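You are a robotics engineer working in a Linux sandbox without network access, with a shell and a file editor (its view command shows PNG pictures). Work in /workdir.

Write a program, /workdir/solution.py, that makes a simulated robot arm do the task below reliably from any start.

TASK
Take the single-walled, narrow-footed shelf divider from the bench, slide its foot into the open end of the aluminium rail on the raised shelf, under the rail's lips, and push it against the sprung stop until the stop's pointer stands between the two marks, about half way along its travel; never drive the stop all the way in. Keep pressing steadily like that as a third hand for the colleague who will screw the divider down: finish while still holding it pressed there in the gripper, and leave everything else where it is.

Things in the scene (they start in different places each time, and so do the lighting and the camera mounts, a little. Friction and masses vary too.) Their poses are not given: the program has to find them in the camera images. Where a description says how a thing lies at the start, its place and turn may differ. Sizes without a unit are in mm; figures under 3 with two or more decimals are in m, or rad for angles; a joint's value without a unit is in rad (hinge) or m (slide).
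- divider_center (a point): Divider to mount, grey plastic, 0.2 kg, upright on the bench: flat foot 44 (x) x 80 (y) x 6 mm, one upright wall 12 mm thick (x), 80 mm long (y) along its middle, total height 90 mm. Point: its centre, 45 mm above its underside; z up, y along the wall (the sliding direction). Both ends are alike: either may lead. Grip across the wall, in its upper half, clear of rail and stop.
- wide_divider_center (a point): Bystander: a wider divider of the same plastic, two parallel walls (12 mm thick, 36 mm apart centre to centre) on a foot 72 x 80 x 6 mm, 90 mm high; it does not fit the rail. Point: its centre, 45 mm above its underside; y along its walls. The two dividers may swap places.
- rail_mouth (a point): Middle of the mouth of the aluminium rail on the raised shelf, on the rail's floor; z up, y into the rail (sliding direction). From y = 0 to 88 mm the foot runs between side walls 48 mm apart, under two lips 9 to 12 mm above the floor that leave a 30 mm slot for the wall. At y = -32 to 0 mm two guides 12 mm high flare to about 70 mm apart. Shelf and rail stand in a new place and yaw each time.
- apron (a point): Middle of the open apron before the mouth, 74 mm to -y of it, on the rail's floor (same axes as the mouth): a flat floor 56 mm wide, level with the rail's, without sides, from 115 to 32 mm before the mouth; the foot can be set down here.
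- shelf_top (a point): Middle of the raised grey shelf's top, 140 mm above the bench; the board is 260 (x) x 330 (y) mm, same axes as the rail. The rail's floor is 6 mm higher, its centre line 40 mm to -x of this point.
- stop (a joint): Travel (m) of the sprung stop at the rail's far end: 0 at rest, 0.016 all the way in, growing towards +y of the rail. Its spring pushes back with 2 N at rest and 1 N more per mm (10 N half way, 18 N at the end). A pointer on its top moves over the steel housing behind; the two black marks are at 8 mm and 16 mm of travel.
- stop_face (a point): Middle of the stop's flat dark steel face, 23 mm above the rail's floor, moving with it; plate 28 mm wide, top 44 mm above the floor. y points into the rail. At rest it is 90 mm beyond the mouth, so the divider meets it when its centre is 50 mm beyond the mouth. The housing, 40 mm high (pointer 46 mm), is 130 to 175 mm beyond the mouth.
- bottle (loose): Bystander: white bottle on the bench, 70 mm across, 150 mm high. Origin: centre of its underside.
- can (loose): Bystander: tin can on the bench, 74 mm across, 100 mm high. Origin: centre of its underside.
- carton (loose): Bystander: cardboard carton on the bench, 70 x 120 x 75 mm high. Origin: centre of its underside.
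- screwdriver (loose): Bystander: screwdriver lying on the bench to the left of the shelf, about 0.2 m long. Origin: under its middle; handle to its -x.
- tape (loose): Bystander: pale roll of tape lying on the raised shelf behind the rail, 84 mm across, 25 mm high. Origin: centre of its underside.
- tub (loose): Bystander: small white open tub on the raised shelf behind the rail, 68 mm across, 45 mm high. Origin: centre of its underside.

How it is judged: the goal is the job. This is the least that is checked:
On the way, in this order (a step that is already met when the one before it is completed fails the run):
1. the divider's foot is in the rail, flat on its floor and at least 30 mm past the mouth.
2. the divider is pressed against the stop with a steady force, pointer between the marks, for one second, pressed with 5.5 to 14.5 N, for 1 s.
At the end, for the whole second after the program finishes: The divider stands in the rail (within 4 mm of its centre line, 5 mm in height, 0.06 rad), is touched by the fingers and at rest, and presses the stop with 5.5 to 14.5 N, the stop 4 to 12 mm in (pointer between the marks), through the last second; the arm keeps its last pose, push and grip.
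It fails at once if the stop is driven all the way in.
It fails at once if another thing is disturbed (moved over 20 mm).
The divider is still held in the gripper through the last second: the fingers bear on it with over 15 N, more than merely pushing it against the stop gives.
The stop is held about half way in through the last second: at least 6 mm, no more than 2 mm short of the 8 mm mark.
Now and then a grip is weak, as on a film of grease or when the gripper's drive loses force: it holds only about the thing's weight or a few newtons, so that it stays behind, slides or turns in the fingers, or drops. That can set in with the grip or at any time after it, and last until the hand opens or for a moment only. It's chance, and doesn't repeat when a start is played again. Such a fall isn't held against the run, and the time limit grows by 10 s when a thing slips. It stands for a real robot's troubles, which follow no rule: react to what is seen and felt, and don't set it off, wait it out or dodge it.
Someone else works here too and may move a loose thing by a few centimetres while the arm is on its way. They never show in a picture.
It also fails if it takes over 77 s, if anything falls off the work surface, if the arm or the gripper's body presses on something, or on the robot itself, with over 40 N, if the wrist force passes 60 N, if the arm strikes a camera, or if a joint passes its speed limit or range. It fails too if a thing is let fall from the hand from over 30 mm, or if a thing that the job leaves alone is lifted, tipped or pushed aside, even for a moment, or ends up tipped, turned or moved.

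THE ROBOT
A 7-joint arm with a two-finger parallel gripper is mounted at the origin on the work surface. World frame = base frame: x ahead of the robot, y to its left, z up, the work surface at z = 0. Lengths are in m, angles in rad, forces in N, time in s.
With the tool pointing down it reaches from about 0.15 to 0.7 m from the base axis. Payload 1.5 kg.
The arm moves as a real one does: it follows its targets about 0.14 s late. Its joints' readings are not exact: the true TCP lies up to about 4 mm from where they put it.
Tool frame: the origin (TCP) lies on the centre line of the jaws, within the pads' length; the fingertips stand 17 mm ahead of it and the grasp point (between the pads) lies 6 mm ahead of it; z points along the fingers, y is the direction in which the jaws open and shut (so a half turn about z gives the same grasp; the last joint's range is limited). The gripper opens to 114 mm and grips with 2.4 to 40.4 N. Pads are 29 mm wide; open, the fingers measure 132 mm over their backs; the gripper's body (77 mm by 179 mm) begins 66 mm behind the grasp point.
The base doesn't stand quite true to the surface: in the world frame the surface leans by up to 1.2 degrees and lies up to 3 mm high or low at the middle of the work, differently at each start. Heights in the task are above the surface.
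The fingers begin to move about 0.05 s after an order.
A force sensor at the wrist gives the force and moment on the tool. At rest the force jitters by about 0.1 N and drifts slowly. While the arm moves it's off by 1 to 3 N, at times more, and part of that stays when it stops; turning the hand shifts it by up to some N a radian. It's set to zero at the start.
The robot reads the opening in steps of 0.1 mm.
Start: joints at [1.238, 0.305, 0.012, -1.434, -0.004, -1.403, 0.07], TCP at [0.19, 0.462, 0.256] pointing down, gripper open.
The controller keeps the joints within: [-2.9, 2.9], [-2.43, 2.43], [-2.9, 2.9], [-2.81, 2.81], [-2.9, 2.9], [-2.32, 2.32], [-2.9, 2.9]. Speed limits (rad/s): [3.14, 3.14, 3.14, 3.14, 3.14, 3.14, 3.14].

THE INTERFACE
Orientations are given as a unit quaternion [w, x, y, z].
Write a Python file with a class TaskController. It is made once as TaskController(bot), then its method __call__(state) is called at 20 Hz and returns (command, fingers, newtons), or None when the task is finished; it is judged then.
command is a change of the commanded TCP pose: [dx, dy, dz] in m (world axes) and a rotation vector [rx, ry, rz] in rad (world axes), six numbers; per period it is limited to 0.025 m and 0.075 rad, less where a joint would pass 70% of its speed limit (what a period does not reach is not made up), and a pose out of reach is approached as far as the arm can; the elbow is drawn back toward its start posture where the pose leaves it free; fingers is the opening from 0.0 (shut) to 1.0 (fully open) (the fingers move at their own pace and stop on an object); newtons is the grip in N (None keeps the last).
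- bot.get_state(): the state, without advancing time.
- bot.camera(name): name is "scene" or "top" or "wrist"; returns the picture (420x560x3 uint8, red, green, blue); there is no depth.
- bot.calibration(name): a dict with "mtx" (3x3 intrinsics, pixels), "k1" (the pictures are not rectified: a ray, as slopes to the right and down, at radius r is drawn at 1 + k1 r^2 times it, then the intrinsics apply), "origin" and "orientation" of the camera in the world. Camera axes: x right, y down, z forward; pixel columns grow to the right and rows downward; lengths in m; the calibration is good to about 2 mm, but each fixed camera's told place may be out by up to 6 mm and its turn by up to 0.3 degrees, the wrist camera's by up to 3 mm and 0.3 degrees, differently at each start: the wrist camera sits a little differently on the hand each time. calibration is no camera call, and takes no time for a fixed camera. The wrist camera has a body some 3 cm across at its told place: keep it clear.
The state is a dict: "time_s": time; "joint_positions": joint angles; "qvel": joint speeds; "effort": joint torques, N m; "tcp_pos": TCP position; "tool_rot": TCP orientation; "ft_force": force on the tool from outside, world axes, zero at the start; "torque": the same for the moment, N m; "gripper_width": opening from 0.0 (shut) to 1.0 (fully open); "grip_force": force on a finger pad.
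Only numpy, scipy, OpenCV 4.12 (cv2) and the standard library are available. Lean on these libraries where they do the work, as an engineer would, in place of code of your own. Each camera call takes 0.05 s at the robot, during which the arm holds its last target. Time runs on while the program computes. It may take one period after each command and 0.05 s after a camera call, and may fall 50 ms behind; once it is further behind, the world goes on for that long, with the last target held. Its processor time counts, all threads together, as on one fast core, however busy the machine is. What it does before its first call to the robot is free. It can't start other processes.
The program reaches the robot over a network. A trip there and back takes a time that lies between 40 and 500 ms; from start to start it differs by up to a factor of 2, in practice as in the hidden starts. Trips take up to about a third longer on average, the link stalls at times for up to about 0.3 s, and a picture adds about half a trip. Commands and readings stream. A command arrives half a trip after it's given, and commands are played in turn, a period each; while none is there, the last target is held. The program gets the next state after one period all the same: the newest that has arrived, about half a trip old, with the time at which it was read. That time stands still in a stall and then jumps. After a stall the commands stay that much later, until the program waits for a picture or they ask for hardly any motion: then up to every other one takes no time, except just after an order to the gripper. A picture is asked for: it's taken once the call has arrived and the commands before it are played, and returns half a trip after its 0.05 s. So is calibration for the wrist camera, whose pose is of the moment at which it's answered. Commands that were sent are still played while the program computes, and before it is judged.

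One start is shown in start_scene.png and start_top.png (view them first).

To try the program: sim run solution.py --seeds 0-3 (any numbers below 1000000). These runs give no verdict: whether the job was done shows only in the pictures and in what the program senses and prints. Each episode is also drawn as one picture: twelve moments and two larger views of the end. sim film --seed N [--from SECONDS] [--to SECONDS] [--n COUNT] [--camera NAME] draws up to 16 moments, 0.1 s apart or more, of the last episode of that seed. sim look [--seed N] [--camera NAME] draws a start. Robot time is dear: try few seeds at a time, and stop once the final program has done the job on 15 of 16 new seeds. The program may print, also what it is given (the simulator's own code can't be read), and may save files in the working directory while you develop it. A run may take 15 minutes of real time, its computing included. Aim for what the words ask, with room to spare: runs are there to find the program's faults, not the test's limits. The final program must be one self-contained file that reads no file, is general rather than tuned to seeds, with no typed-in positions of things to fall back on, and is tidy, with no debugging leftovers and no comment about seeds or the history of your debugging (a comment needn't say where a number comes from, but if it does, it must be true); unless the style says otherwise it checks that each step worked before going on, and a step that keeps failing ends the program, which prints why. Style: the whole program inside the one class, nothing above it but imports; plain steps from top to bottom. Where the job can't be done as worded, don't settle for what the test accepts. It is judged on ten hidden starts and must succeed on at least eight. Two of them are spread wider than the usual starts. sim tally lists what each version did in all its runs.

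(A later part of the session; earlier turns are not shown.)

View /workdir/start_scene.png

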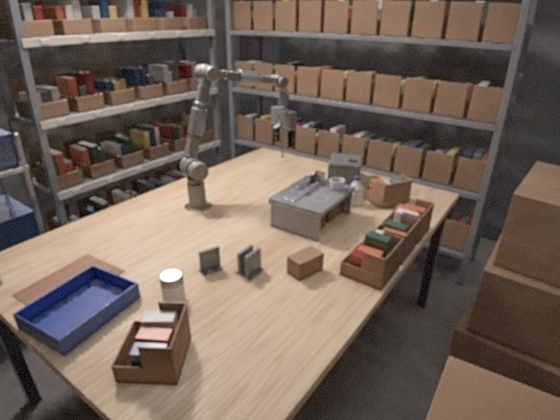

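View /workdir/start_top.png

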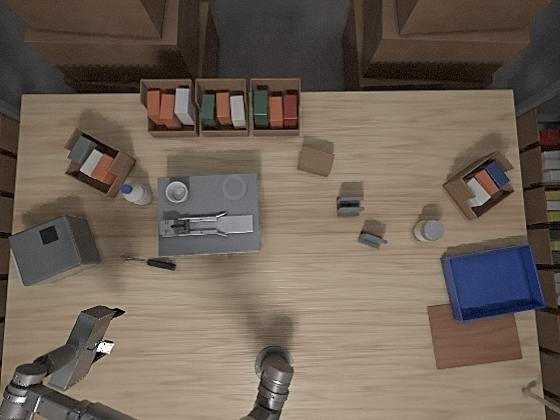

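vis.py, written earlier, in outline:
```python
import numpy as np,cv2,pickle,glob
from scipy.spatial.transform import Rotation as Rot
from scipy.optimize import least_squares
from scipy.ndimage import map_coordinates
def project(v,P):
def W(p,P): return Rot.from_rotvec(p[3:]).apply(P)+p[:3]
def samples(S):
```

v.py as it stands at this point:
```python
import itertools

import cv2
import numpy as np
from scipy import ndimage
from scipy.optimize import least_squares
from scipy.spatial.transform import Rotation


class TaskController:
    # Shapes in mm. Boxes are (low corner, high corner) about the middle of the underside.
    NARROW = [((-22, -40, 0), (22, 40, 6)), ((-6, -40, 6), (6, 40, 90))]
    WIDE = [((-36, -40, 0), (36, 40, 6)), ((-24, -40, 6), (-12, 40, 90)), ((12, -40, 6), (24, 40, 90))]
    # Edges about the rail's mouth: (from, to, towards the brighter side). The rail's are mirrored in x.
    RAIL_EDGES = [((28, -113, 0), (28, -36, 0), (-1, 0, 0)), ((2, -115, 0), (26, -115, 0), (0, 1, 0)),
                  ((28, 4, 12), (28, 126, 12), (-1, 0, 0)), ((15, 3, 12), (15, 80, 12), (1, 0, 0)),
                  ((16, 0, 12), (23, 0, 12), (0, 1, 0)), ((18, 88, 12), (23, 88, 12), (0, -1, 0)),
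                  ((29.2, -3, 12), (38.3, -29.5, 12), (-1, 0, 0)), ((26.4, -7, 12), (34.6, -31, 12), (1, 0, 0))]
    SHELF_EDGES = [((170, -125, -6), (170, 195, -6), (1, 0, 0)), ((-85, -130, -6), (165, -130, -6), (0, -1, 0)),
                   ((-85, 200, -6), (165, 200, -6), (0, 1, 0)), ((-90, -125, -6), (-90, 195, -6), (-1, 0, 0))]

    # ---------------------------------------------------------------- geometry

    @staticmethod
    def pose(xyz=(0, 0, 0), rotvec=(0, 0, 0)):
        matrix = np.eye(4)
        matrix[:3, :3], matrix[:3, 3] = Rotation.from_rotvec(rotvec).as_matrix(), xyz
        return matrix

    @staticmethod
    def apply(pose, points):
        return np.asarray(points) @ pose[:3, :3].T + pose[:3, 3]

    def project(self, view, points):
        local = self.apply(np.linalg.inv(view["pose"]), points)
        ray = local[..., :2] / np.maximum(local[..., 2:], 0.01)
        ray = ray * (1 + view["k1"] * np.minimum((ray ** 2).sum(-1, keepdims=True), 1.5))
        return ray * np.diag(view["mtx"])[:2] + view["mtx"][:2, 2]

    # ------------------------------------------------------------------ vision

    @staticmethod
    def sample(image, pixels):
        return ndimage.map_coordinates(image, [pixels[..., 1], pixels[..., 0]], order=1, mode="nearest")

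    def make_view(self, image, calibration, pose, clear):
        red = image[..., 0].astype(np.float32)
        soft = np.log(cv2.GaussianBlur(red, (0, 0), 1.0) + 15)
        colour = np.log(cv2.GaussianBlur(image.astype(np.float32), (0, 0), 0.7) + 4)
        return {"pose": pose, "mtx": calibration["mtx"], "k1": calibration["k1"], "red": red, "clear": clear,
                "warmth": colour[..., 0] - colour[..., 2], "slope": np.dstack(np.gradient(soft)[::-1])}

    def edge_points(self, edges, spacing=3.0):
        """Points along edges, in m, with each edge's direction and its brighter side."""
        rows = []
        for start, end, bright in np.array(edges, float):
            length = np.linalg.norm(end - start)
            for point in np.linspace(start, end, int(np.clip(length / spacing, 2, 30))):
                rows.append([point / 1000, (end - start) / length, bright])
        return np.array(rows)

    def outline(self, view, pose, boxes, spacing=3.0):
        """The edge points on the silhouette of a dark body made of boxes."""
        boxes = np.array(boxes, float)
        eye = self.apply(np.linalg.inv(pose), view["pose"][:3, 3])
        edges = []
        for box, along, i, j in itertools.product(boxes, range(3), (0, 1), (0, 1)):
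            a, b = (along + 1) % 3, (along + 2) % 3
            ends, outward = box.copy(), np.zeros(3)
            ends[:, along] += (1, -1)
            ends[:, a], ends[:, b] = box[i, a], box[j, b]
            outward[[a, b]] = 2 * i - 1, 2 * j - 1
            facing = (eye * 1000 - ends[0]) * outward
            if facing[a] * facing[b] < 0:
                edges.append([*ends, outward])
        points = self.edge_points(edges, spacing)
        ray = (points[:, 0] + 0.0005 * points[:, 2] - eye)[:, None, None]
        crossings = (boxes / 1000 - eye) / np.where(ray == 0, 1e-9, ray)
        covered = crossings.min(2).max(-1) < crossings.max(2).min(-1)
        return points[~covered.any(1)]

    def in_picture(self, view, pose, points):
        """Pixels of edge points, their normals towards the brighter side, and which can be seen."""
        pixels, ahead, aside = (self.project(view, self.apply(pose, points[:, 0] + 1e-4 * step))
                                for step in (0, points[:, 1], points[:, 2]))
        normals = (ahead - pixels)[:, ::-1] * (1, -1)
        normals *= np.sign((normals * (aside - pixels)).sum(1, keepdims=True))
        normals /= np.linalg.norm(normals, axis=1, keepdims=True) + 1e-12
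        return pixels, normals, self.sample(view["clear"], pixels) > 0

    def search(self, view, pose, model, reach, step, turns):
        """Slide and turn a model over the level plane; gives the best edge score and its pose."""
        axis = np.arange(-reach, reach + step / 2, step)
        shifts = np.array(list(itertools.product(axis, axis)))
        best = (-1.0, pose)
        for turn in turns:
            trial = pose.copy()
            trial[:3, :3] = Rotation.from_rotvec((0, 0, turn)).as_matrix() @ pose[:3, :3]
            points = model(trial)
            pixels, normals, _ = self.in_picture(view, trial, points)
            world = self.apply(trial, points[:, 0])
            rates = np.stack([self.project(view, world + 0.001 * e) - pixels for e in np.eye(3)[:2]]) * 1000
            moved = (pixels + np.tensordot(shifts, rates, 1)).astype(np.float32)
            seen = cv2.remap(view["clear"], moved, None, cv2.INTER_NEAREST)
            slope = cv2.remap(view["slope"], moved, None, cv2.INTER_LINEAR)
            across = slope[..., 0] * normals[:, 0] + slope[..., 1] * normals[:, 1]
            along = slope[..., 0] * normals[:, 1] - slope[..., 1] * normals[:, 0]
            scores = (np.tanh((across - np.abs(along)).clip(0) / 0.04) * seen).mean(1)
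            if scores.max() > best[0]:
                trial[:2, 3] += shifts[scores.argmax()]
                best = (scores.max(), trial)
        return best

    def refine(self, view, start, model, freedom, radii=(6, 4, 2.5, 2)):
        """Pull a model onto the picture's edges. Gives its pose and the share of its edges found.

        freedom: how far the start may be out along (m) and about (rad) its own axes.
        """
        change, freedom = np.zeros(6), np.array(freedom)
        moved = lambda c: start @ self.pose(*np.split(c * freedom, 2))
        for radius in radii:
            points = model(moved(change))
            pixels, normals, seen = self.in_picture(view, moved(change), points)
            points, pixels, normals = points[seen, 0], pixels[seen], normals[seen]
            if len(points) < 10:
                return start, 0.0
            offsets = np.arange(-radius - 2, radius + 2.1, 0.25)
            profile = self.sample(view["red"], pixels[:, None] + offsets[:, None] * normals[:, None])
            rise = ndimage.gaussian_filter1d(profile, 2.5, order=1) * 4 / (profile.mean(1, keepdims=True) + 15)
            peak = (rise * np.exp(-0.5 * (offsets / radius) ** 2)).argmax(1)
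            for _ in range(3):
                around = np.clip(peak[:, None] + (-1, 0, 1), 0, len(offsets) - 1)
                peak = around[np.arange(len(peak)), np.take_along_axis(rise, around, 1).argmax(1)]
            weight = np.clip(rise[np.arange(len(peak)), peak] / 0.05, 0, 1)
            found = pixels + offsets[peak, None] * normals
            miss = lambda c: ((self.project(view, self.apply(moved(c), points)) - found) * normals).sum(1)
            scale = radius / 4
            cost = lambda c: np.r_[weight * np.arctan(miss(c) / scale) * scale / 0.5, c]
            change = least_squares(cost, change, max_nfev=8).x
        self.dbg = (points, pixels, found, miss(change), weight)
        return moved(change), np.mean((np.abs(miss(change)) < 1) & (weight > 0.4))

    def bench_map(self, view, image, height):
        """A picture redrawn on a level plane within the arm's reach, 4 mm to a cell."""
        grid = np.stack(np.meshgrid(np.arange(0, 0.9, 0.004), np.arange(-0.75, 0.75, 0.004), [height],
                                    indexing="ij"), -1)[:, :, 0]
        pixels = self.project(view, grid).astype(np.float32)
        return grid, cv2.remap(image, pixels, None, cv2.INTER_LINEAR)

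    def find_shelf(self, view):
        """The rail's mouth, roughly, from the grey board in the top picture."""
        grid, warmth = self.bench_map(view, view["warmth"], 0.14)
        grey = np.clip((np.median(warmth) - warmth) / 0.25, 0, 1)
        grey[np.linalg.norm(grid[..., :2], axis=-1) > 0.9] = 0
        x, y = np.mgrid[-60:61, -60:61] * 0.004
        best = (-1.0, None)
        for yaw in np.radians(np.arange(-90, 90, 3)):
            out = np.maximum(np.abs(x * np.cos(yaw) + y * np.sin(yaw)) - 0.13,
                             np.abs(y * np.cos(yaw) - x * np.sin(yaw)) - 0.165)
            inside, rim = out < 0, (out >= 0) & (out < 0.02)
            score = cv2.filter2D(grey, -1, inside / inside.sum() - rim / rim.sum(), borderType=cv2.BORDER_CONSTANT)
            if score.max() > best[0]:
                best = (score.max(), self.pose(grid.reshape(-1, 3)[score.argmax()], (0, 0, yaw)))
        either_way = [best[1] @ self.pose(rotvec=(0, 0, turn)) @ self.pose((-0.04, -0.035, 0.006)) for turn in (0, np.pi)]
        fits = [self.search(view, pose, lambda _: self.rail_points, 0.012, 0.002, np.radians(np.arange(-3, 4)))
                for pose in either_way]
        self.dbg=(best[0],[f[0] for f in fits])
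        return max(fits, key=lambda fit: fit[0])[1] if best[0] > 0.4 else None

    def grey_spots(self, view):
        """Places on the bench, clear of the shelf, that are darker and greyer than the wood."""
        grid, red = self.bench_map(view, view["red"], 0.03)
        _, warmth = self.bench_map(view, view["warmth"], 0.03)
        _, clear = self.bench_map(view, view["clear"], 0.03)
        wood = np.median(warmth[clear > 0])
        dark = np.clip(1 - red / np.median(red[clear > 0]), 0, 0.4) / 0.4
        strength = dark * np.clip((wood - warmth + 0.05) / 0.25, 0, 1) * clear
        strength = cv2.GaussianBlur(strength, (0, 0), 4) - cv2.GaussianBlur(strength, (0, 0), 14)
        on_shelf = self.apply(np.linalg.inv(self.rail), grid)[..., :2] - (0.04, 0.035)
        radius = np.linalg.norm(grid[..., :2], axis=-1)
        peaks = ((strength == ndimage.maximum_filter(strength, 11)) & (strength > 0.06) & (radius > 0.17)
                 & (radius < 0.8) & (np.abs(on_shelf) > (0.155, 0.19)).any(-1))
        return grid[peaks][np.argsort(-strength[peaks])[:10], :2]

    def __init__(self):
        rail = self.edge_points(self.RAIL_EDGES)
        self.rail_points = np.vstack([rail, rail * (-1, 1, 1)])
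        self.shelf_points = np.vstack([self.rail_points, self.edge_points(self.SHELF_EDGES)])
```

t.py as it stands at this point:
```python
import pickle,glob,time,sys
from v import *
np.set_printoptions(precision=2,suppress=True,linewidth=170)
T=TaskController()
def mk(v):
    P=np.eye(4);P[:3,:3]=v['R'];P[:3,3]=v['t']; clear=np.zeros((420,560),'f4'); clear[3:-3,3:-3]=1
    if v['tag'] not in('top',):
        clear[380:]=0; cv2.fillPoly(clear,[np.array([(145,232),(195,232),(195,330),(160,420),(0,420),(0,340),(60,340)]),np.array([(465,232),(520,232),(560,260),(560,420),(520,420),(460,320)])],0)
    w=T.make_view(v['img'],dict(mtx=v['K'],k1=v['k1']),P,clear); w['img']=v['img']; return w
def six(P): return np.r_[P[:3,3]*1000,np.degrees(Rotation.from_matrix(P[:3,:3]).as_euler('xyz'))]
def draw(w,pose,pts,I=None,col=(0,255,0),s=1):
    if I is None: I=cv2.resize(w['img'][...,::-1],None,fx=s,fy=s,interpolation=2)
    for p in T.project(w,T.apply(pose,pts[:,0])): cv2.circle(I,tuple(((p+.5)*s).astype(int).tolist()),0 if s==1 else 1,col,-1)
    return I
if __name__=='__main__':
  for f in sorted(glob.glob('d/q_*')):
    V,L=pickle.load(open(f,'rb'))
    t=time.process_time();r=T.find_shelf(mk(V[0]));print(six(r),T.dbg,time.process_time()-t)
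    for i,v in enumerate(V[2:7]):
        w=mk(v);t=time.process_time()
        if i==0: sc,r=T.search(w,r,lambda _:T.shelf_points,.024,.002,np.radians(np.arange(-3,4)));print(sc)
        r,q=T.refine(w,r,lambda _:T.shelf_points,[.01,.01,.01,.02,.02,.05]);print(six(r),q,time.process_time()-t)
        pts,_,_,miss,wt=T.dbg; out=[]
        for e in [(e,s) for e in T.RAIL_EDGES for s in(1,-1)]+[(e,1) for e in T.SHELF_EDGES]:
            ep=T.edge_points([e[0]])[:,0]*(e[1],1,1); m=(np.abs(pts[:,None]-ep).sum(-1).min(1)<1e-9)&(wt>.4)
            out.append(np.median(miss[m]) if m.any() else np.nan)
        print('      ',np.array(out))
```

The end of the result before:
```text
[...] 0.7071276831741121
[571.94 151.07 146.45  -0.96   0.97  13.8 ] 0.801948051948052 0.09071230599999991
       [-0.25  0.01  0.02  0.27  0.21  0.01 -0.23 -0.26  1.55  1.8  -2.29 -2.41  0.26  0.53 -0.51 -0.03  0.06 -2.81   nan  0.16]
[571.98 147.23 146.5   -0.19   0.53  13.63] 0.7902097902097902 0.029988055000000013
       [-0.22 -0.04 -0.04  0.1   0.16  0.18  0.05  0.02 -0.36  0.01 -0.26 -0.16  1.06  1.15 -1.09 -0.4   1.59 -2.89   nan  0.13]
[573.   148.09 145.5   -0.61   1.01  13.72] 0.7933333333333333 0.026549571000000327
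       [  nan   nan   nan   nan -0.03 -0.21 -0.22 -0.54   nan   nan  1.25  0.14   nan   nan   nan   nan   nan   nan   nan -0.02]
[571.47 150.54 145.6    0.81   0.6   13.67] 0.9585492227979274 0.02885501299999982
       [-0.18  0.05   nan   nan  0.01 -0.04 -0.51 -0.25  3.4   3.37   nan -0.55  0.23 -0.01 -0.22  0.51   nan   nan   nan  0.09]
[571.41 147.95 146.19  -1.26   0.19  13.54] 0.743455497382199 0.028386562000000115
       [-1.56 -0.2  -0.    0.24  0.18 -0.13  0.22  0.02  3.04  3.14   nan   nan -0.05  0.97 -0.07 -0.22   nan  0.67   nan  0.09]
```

```bash
cd /workdir; cat > t2.py <<'E'
from t import *
import vis
rail=T.edge_points([e for i,e in enumerate(T.RAIL_EDGES) if i not in (1,)]); pts=np.vstack([rail,rail*(-1,1,1),T.edge_points([T.SHELF_EDGES[0],T.SHELF_EDGES[3]])])
out=[]
for f in sorted(glob.glob('d/q_*'))[::2]:
    V,L=pickle.load(open(f,'rb')); r=T.find_shelf(mk(V[0]))
    for i,v in enumerate(V[2:6]):
        w=mk(v)
        sc,r=T.search(w,r,lambda _:pts,.024,.001,np.radians(np.arange(-3,4)))
        r,q=T.refine(w,r,lambda _:pts,[.01,.01,.01,.02,.02,.05]);print(six(r),q)
        p=np.r_[r[:3,3],Rotation.from_matrix(r[:3,:3]).as_rotvec()]
        if i==0: out+=[vis.rectify(v,p,0,(-40,40),(-140,210),4)]
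        if i==2: out+=[vis.rectify(v,p,z,(-40,40),(-140,210),4) for z in (12,40)]
cv2.imwrite('m.png',np.hstack(out))
E
python3 t2.py
```

View /workdir/m.png

```text
[417.9038 216.9208 147.7985  -1.9016  -0.0792   5.333 ] 0.8313253012048193
[414.7931 213.1606 144.1409  -0.2409   0.5795   5.1003] 0.9576271186440678
[417.3038 216.559  146.0159  -0.4592  -0.8295   5.3839] 0.9319727891156463
[414.7776 213.942  146.4493  -0.645   -0.6043   5.065 ] 0.9128205128205128
[571.7627 151.8142 145.5852  -0.3173   1.0216  13.8009] 0.9203187250996016
[571.3939 149.5775 145.7053  -0.0051   0.9599  13.6628] 0.9218106995884774
[572.9999 148.2868 145.1013  -0.4069   0.9639  13.7431] 0.96
[571.4742 150.5412 145.5548   0.8469   0.6027  13.6722] 0.9585492227979274
```

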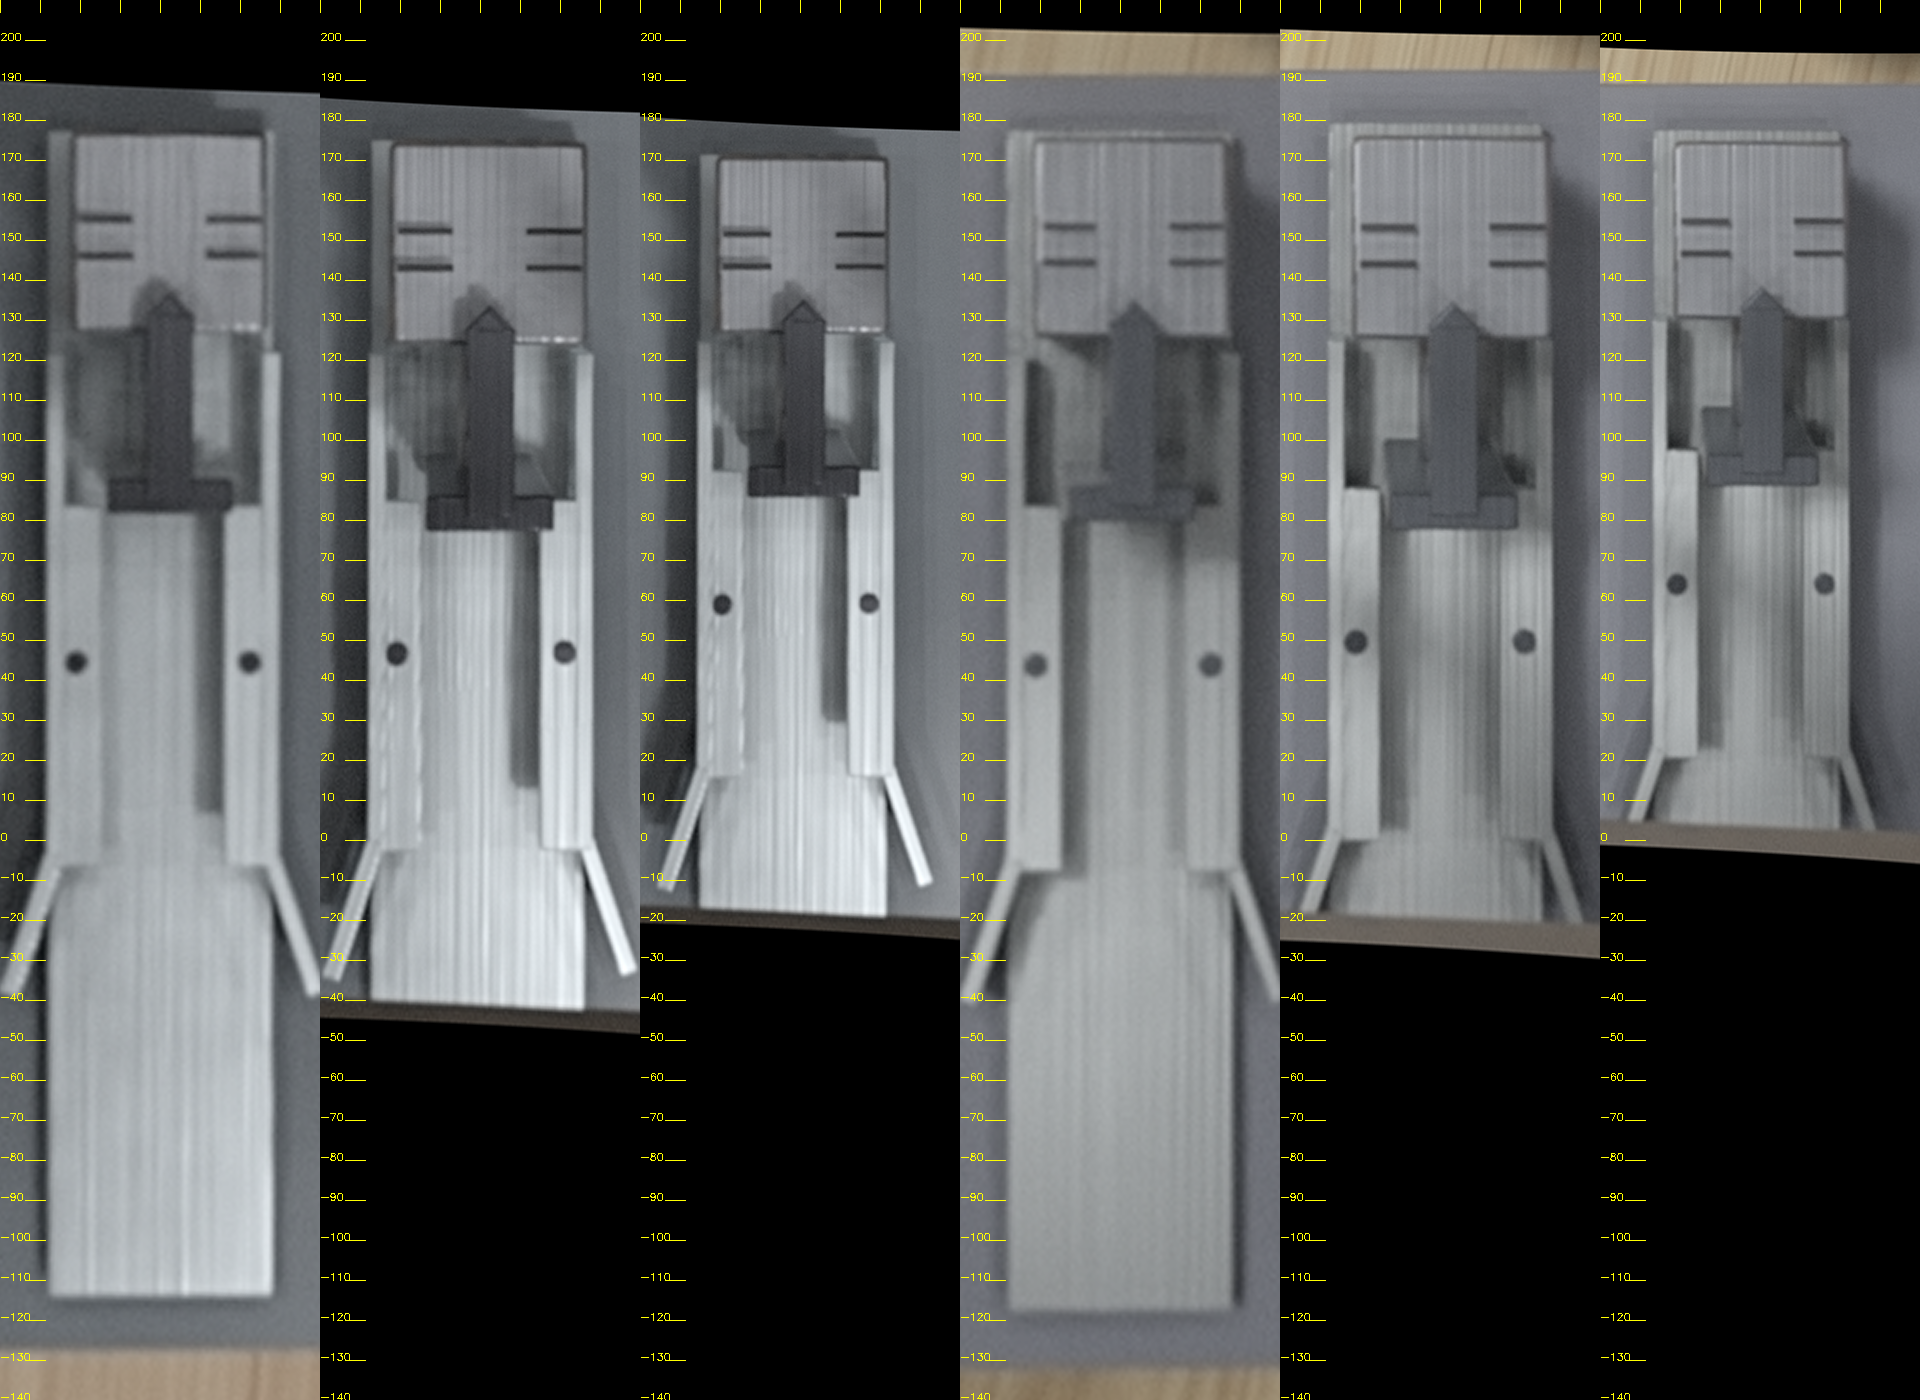

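```bash
cd /workdir; python3 - <<'E'
s=open('v.py').read()
s=s.replace("((170, -125, -6), (170, 195, -6)","((170, -130, -6), (170, 190, -6)").replace("((-85, -130, -6), (165, -130, -6)","((-85, -135, -6), (165, -135, -6)").replace("((-85, 200, -6), (165, 200, -6)","((-85, 195, -6), (165, 195, -6)").replace("((-90, -125, -6), (-90, 195, -6)","((-90, -130, -6), (-90, 190, -6)").replace("-0.035, 0.006","-0.03, 0.006").replace("(0.04, 0.035)","(0.04, 0.03)")
s=s.replace("(34.6, -31, 12), (1, 0, 0))]","""(34.6, -31, 12), (1, 0, 0)),
                  ((20.5, 47.4, 12), (21.5, 47.4, 12), (0, -1, 0)), ((20.5, 52.6, 12), (21.5, 52.6, 12), (0, 1, 0)),
                  ((12, 145.3, 40), (21, 145.3, 40), (0, -1, 0)), ((12, 146.7, 40), (21, 146.7, 40), (0, 1, 0)),
                  ((12, 153.3, 40), (21, 153.3, 40), (0, -1, 0)), ((12, 154.7, 40), (21, 154.7, 40), (0, 1, 0))]""")
s=s.replace("(28, 126, 12)","(28, 120, 12)")
open('v.py','w').write(s)
s=open('t.py').read()
s=s.replace("        r,q=T.refine(w,r,lambda _:T.shelf_points,[.01,.01,.01,.02,.02,.05])","        r,q=T.refine(w,r,lambda _:T.shelf_points,[.01,.01,.01,.02,.02,.05] if i<2 else [.005,.005,.003,.002,.002,.02],(8,6,4,2.5,2))").replace("precision=2,suppress=True,linewidth=170","precision=1,suppress=True,linewidth=200")
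open('t.py','w').write(s)
E
python3 t.py
cat > t3.py <<'E'
from t import *
V,L=pickle.load(open('d/q_0.601_0.197.pkl','rb')); out=[]
for f in sorted(glob.glob('tops/*')):
    v=dict(V[0]); v['img']=cv2.imread(f)[...,::-1].copy(); w=mk(v); T.rail=T.find_shelf(w); d=T.dbg; t=time.process_time()
    res=[]
    for xy in T.grey_spots(w):
        res.append([T.search(w,T.pose((*xy,0)),lambda p:T.outline(w,p,B,6),.024,.003,np.radians(np.arange(0,180,10))) for B in (T.NARROW,T.WIDE)])
    res.sort(key=lambda r:-(r[0][0]-.5*r[1][0]))
    print(f,np.round([d[0],*d[1]],2).tolist(),[(round(float(a[0]),2),round(float(b[0]),2)) for a,b in res],round(time.process_time()-t,2))
    I=draw(w,T.rail,T.shelf_points,s=2)
    for k,r in enumerate(res): draw(w,r[0][1],T.outline(w,r[0][1],T.NARROW,12),I,(0,0,255) if k==0 else (255,200,0),2)
    out.append(I[280:620,480:900])
cv2.imwrite('m.png',cv2.resize(np.vstack([np.hstack(out[k:k+6]) for k in range(0,36,6)]),None,fx=.8,fy=.8,interpolation=3))
E
python3 t3.py
```

View /workdir/m.png

```text
[419.6 211.9 146.    0.    0.    5. ] (np.float32(0.7785585), [np.float64(0.6980726304561684), np.float64(0.13534524898045727)]) 0.2833774560000001
0.7230998912269766
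[418.3 215.  146.6   0.   -1.2   5.4] 0.8226299694189603 0.11483284300000007
       [ 0.2  0.6  0.   0.5  0.1  0.1  0.  -0.1  0.2  0.4 -1.1 -1.5  1.   1.3 -0.5  0.2 -0.8 -1.   1.1  1.4 -0.2 -0.2 -0.3 -0.3 -0.3 -0.1 -0.2 -0.8  4.7  1.3  nan  0.1]
[414.9 210.9 143.7   0.1   0.5   5.1] 0.8561643835616438 0.04132224800000017
       [ 0.6  0.4  1.4  1.3  0.3  0.3 -0.  -0.5  0.7  0.5  0.  -0.4  1.3  1.7 -0.8 -0.1 -0.1  0.  -0.   0.2  nan  nan  nan  nan  nan  nan  nan  nan  0.3  0.1  nan  0.2]
[417.3 214.3 145.8   0.    0.4   5.4] 0.7570621468926554 0.04214505800000001
       [ nan  nan  nan  nan  0.  -0.  -0.  -0.2 -0.1 -0.2 -1.8 -1.6  1.3  1.7 -0.9 -0.5 -1.8 -1.8  1.2  1.   0.   0.  -0.  -0.3 -0.2  0.1 -0.  -0.   nan  nan  nan  2.3]
[414.9 211.4 146.5  -0.1   0.3   5.2] 0.7853658536585366 0.039280655
       [ 0.3  0.3  nan  nan  0.  -0.2  0.  -0.5 -0.2 -0.3 -1.2 -1.2  1.5  2.1 -1.4 -0.3 -0.7 -0.7  0.2 -0.2  nan  nan  nan  nan  nan  nan  nan  nan  nan  nan  nan  1.7]
[415.  214.3 145.5  -0.2   0.3   5.2] 0.8011363636363636 0.04086157499999987
       [ 0.  -0.   2.   2.  -0.2 -0.3 -0.  -0.5  3.3  3.3  nan  nan  0.2  0.7 -0.4  0.8  nan  nan  nan  nan  nan  nan  nan  nan  nan  nan  nan  nan  nan -0.2  nan  1.6]
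[467.1  20.3 146.    0.    0.   -8. ] (np.float32(0.8149741), [np.float64(0.7532095561424179), np.float64(0.24000471515194652)]) 0.29037011600000007
0.699246345069421
[466.4  22.7 145.   -0.8   1.   -6.4] 0.8871951219512195 0.12843230900000013
       [-0.3  0.   0.3  0.2 -0.   0.1 -0.2 -0.   0.2  0.5 -1.3 -1.5  0.5  1.2 -0.5 -0.5 -1.7 -1.8  1.3  1.2 -0.3 -0.  -0.2 -0.1 -0.3 -0.  -0.2 -0.2 -0.1 -0.   nan  0.2]
[465.   19.  145.   -0.2   0.8  -6.7] 0.8801369863013698 0.04598368399999986
       [-0.   0.   0.1  0.1  0.2  0.1  0.  -0.  -0.2 -0.3 -0.1 -0.1  1.2  1.8 -1.  -0.6  0.   0.  -0.   0.4  nan  nan  nan  nan  nan  nan  nan  nan  0.   0.   nan  0.2]
[466.5  22.3 143.5  -0.2   0.8  -6.4] 0.8571428571428571 0.04072078700000015
       [ nan  nan  nan  nan  0.  -0.2 -0.3 -0.5  2.2  2.5 -2.5 -2.1  1.   0.8 -0.9 -0.2 -3.3 -3.3  2.3  2.6 -0.1  0.   0.1  0.1 -0.1  0.3  0.1 -0.1  nan  nan  nan -0.1]
[465.6  21.7 144.7  -0.1   0.7  -6.5] 0.8592233009708737 0.039588676000000156
       [-0.2 -0.2  nan  nan  0.1 -0.1 -0.  -0.3 -0.4 -0.1 -0.1 -0.1  1.7  2.  -2.  -1.3 -0.9 -0.5 -0.3  0.2  nan  nan  nan  nan  nan  nan  nan  nan  nan  nan  nan  0. ]
[465.5  19.7 145.1  -0.2   0.8  -6.8] 0.8212290502793296 0.04197992900000003
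       [-0.2  0.   0.3 -0.1  0.3 -0.1 -0.  -0.  -0.3 -0.3  nan  nan  1.8  2.3 -1.6 -1.1  nan  nan  nan  nan  nan  nan  nan  nan  nan  nan  nan  nan  nan -0.   nan  0.2]
[571.1 162.3 146.    0.    0.   13. ] (np.float32(0.83537143), [np.float64(0.7359772867317624), np.float64(0.3030488114156569)]) 0.2902909229999997
0.7166179602254948
[572.4 149.5 145.2  -0.6   1.1  13.8] 0.8912386706948641 0.11232129600000018
       [ 0.  -0.  -0.2  0.   0.2 -0.  -0.3 -0.2  0.3  0.4 -0.3 -0.4  0.8  1.3 -0.9 -0.6 -1.1 -1.   0.6  0.8  0.4  0.4 -1.2 -0.9  0.4  0.1 -0.9 -1.1 -0.3  0.7  0.2 -0. ]
[572.  147.1 146.4   0.    0.7  13.6] 0.8440677966101695 0.04461161200000019
       [-0.  -0.   0.1  0.2  0.2  0.2  0.   0.  -0.6 -0.3 -0.2  0.   1.   1.5 -1.1 -0.6 -0.2 -0.4 -0.   0.   nan  nan  nan  nan  nan  nan  nan  nan  1.5  0.2  nan  0. ]
[573.  148.  144.8  -0.1   0.8  13.7] 0.8516483516483516 0.038119723999999966
       [ nan  nan  nan  nan -0.  -0.2 -0.3 -0.5  nan  nan  1.6  0.4  nan  nan  nan  nan -0.5 -0.8 -0.8 -0.4  2.7  2.7 -2.9 -2.9  2.9  2.2 -3.2 -3.2  nan  nan  0.1 -0.1]
[572.1 148.  146.1   0.    0.7  13.6] 0.8177339901477833 0.04012555600000001
       [-0.5 -0.2  nan  nan  0.2  0.  -0.5 -0.3 -0.5  0.3 -0.1 -0.2  1.5  1.5 -1.6 -1.3 -1.2 -1.2 -0.3 -0.   nan  nan  nan  nan  nan  nan  nan  nan  nan  nan  nan  0. ]
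[571.8 146.1 144.9   0.    0.8  13.5] 0.8118811881188119 0.03790222399999976
       [-0.2 -0.2  0.2  0.4  0.6 -0.   0.2  0.  -0.8 -0.3  nan  nan  1.9  2.3 -2.1 -1.3 -0.5  0.  -1.5 -1.5  nan  nan  nan  nan  nan  nan  nan  nan  nan  0.2  nan -0. ]
tops/1.png [0.84, 0.73, 0.3] [(0.76, 0.48), (0.69, 0.49), (0.7, 0.66), (0.55, 0.45), (0.54, 0.45), (0.5, 0.42), (0.46, 0.38), (0.42, 0.33), (0.48, 0.44), (0.46, 0.43)] 0.7
tops/10.png [0.81, 0.74, 0.21] [(0.69, 0.54), (0.62, 0.42), (0.57, 0.46), (0.57, 0.47), (0.69, 0.75), (0.45, 0.4), (0.46, 0.43), (0.41, 0.38)] 0.55
tops/11.png [0.85, 0.71, 0.23] [(0.83, 0.46), (0.7, 0.47), (0.64, 0.47), (0.71, 0.65), (0.45, 0.37), (0.4, 0.3), (0.46, 0.43), (0.47, 0.48), (0.31, 0.39)] 0.62
tops/12.png [0.75, 0.67, 0.17] [(0.86, 0.59), (0.75, 0.44), (0.64, 0.57), (0.74, 0.81), (0.48, 0.41), (0.47, 0.44), (0.4, 0.36), (0.37, 0.33), (0.32, 0.26), (0.38, 0.41)] 0.66
tops/13.png [0.73, 0.64, 0.15] [(0.63, 0.44), (0.68, 0.65), (0.57, 0.48), (0.52, 0.4), (0.52, 0.41), (0.48, 0.37), (0.68, 0.77), (0.5, 0.43), (0.49, 0.48)] 0.62
tops/14.png [0.75, 0.68, 0.14] [(0.8, 0.49), (0.74, 0.48), (0.65, 0.48), (0.71, 0.71), (0.52, 0.46), (0.51, 0.49), (0.45, 0.39), (0.39, 0.38), (0.28, 0.21), (0.31, 0.32)] 0.73
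tops/15.png [0.82, 0.68, 0.09] [(0.73, 0.53), (0.68, 0.47), (0.62, 0.47), (0.56, 0.43), (0.64, 0.65), (0.42, 0.27), (0.42, 0.38), (0.39, 0.33), (0.35, 0.34), (0.27, 0.24)] 0.7
tops/16.png [0.82, 0.67, 0.17] [(0.72, 0.45), (0.7, 0.52), (0.58, 0.49), (0.72, 0.81), (0.4, 0.28), (0.44, 0.35), (0.45, 0.38), (0.45, 0.41), (0.43, 0.39), (0.41, 0.38)] 0.66
tops/17.png [0.77, 0.65, 0.24] [(0.57, 0.38), (0.6, 0.47), (0.62, 0.54), (0.53, 0.4), (0.53, 0.43), (0.68, 0.74), (0.54, 0.47), (0.48, 0.48), (0.46, 0.46), (0.42, 0.39)] 0.67
tops/18.png [0.85, 0.75, 0.23] [(0.73, 0.5), (0.66, 0.43), (0.66, 0.58), (0.59, 0.47), (0.48, 0.33), (0.48, 0.48), (0.47, 0.45), (0.41, 0.39), (0.35, 0.35)] 0.59
tops/19.png [0.8, 0.69, 0.12] [(0.79, 0.52), (0.69, 0.59), (0.59, 0.5), (0.72, 0.77), (0.48, 0.36), (0.48, 0.42), (0.42, 0.38), (0.44, 0.43), (0.38, 0.36), (0.32, 0.32)] 0.68
tops/2.png [0.82, 0.69, 0.16] [(0.73, 0.44), (0.69, 0.53), (0.73, 0.71), (0.6, 0.46), (0.62, 0.58), (0.52, 0.45), (0.48, 0.38), (0.46, 0.41), (0.48, 0.45), (0.38, 0.43)] 0.71
tops/20.png [0.82, 0.72, 0.23] [(0.73, 0.53), (0.69, 0.5), (0.7, 0.67), (0.48, 0.35), (0.51, 0.42), (0.49, 0.51), (0.42, 0.39), (0.4, 0.36), (0.34, 0.39)] 0.62
tops/21.png [0.66, 0.73, 0.13] [(0.79, 0.76), (0.69, 0.58), (0.55, 0.36), (0.57, 0.47), (0.46, 0.39), (0.47, 0.4), (0.46, 0.45), (0.33, 0.29), (0.32, 0.29)] 0.63
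tops/22.png [0.69, 0.73, 0.18] [(0.68, 0.46), (0.79, 0.68), (0.8, 0.84), (0.51, 0.5), (0.42, 0.34), (0.46, 0.46), (0.41, 0.4), (0.37, 0.4), (0.32, 0.32), (0.3, 0.29)] 0.69
tops/23.png [0.83, 0.76, 0.13] [(0.88, 0.8), (0.77, 0.68), (0.7, 0.59), (0.63, 0.51), (0.36, 0.25), (0.47, 0.48), (0.43, 0.41), (0.4, 0.37), (0.4, 0.39), (0.4, 0.43)] 0.68
tops/24.png [0.7, 0.69, 0.18] [(0.7, 0.5), (0.73, 0.6), (0.6, 0.49), (0.57, 0.49), (0.5, 0.39), (0.48, 0.43), (0.5, 0.48), (0.45, 0.41), (0.49, 0.49), (0.42, 0.45)] 0.68
tops/25.png [0.83, 0.68, 0.18] [(0.81, 0.49), (0.69, 0.7), (0.52, 0.52), (0.39, 0.29), (0.44, 0.39), (0.41, 0.35), (0.32, 0.22), (0.45, 0.47), (0.38, 0.38), (0.31, 0.28)] 0.68
tops/26.png [0.84, 0.76, 0.26] [(0.79, 0.46), (0.7, 0.44), (0.72, 0.73), (0.6, 0.49), (0.39, 0.32), (0.45, 0.45), (0.42, 0.41), (0.37, 0.35), (0.3, 0.31)] 0.63
tops/27.png [0.81, 0.77, 0.15] [(0.83, 0.53), (0.69, 0.46), (0.72, 0.75), (0.46, 0.36), (0.48, 0.4), (0.41, 0.3), (0.5, 0.54), (0.38, 0.32), (0.39, 0.43), (0.34, 0.34)] 0.69
tops/28.png [0.83, 0.75, 0.12] [(0.83, 0.42), (0.59, 0.48), (0.7, 0.73), (0.38, 0.29), (0.45, 0.46), (0.33, 0.23), (0.35, 0.29), (0.41, 0.45), (0.34, 0.34), (0.33, 0.37)] 0.68
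tops/29.png [0.78, 0.74, 0.19] [(0.73, 0.53), (0.56, 0.38), (0.73, 0.74), (0.58, 0.49), (0.51, 0.42), (0.45, 0.45), (0.36, 0.31), (0.4, 0.4), (0.35, 0.34), (0.37, 0.4)] 0.72
tops/3.png [0.78, 0.69, 0.16] [(0.66, 0.46), (0.65, 0.53), (0.55, 0.5), (0.44, 0.33), (0.47, 0.42), (0.6, 0.69), (0.41, 0.32), (0.44, 0.4), (0.39, 0.31), (0.42, 0.4)] 0.68
tops/30.png [0.7, 0.64, 0.17] [(0.87, 0.61), (0.79, 0.81), (0.53, 0.43), (0.45, 0.33), (0.5, 0.43), (0.46, 0.37), (0.47, 0.41), (0.37, 0.3), (0.43, 0.43), (0.39, 0.36)] 0.68
tops/31.png [0.77, 0.69, 0.27] [(0.82, 0.46), (0.75, 0.51), (0.6, 0.44), (0.72, 0.77), (0.44, 0.39), (0.48, 0.48), (0.4, 0.32), (0.44, 0.45), (0.38, 0.38)] 0.64
tops/32.png [0.68, 0.68, 0.15] [(0.69, 0.42), (0.79, 0.7), (0.62, 0.52), (0.54, 0.41), (0.53, 0.41), (0.54, 0.44), (0.5, 0.46), (0.52, 0.53)] 0.58
tops/33.png [0.71, 0.75, 0.23] [(0.83, 0.62), (0.71, 0.54), (0.68, 0.66), (0.56, 0.47), (0.46, 0.37), (0.49, 0.49), (0.47, 0.46)] 0.51
tops/34.png [0.78, 0.7, 0.13] [(0.89, 0.59), (0.72, 0.73), (0.55, 0.46), (0.42, 0.35), (0.4, 0.33), (0.43, 0.41), (0.4, 0.37), (0.38, 0.35), (0.41, 0.45), (0.35, 0.38)] 0.7
tops/35.png [0.71, 0.72, 0.23] [(0.63, 0.44), (0.66, 0.58), (0.59, 0.45), (0.6, 0.57), (0.45, 0.39), (0.42, 0.44), (0.34, 0.31), (0.31, 0.32), (0.29, 0.29)] 0.71
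tops/36.png [0.66, 0.72, 0.13] [(0.68, 0.47), (0.68, 0.53), (0.72, 0.62), (0.44, 0.35), (0.49, 0.47), (0.47, 0.44), (0.44, 0.44), (0.35, 0.35), (0.34, 0.33), (0.31, 0.3)] 0.74
tops/37.png [0.76, 0.67, 0.16] [(0.86, 0.48), (0.68, 0.44), (0.61, 0.45), (0.58, 0.45), (0.58, 0.46), (0.53, 0.41), (0.54, 0.43), (0.74, 0.87), (0.52, 0.49), (0.46, 0.4)] 0.68
tops/38.png [0.8, 0.67, 0.11] [(0.89, 0.54), (0.7, 0.8), (0.53, 0.5), (0.46, 0.42), (0.43, 0.38), (0.34, 0.27), (0.38, 0.35), (0.39, 0.39), (0.36, 0.32), (0.32, 0.25)] 0.77
tops/39.png [0.86, 0.66, 0.14] [(0.88, 0.6), (0.71, 0.48), (0.62, 0.49), (0.6, 0.45), (0.76, 0.85), (0.55, 0.51), (0.49, 0.47), (0.38, 0.31), (0.36, 0.31), (0.37, 0.33)] 0.73
tops/4.png [0.83, 0.69, 0.22] [(0.77, 0.53), (0.72, 0.49), (0.74, 0.57), (0.63, 0.46), (0.43, 0.36), (0.42, 0.35), (0.48, 0.47), (0.42, 0.41), (0.37, 0.38), (0.33, 0.33)] 0.72
tops/5.png [0.8, 0.69, 0.24] [(0.65, 0.46), (0.65, 0.48), (0.71, 0.64), (0.61, 0.49), (0.74, 0.75), (0.57, 0.48), (0.53, 0.41), (0.56, 0.57), (0.41, 0.35), (0.49, 0.52)] 0.68
tops/6.png [0.79, 0.75, 0.21] [(0.71, 0.47), (0.54, 0.44), (0.51, 0.44), (0.49, 0.43), (0.43, 0.36), (0.6, 0.72), (0.34, 0.29), (0.34, 0.36), (0.28, 0.26)] 0.65
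```

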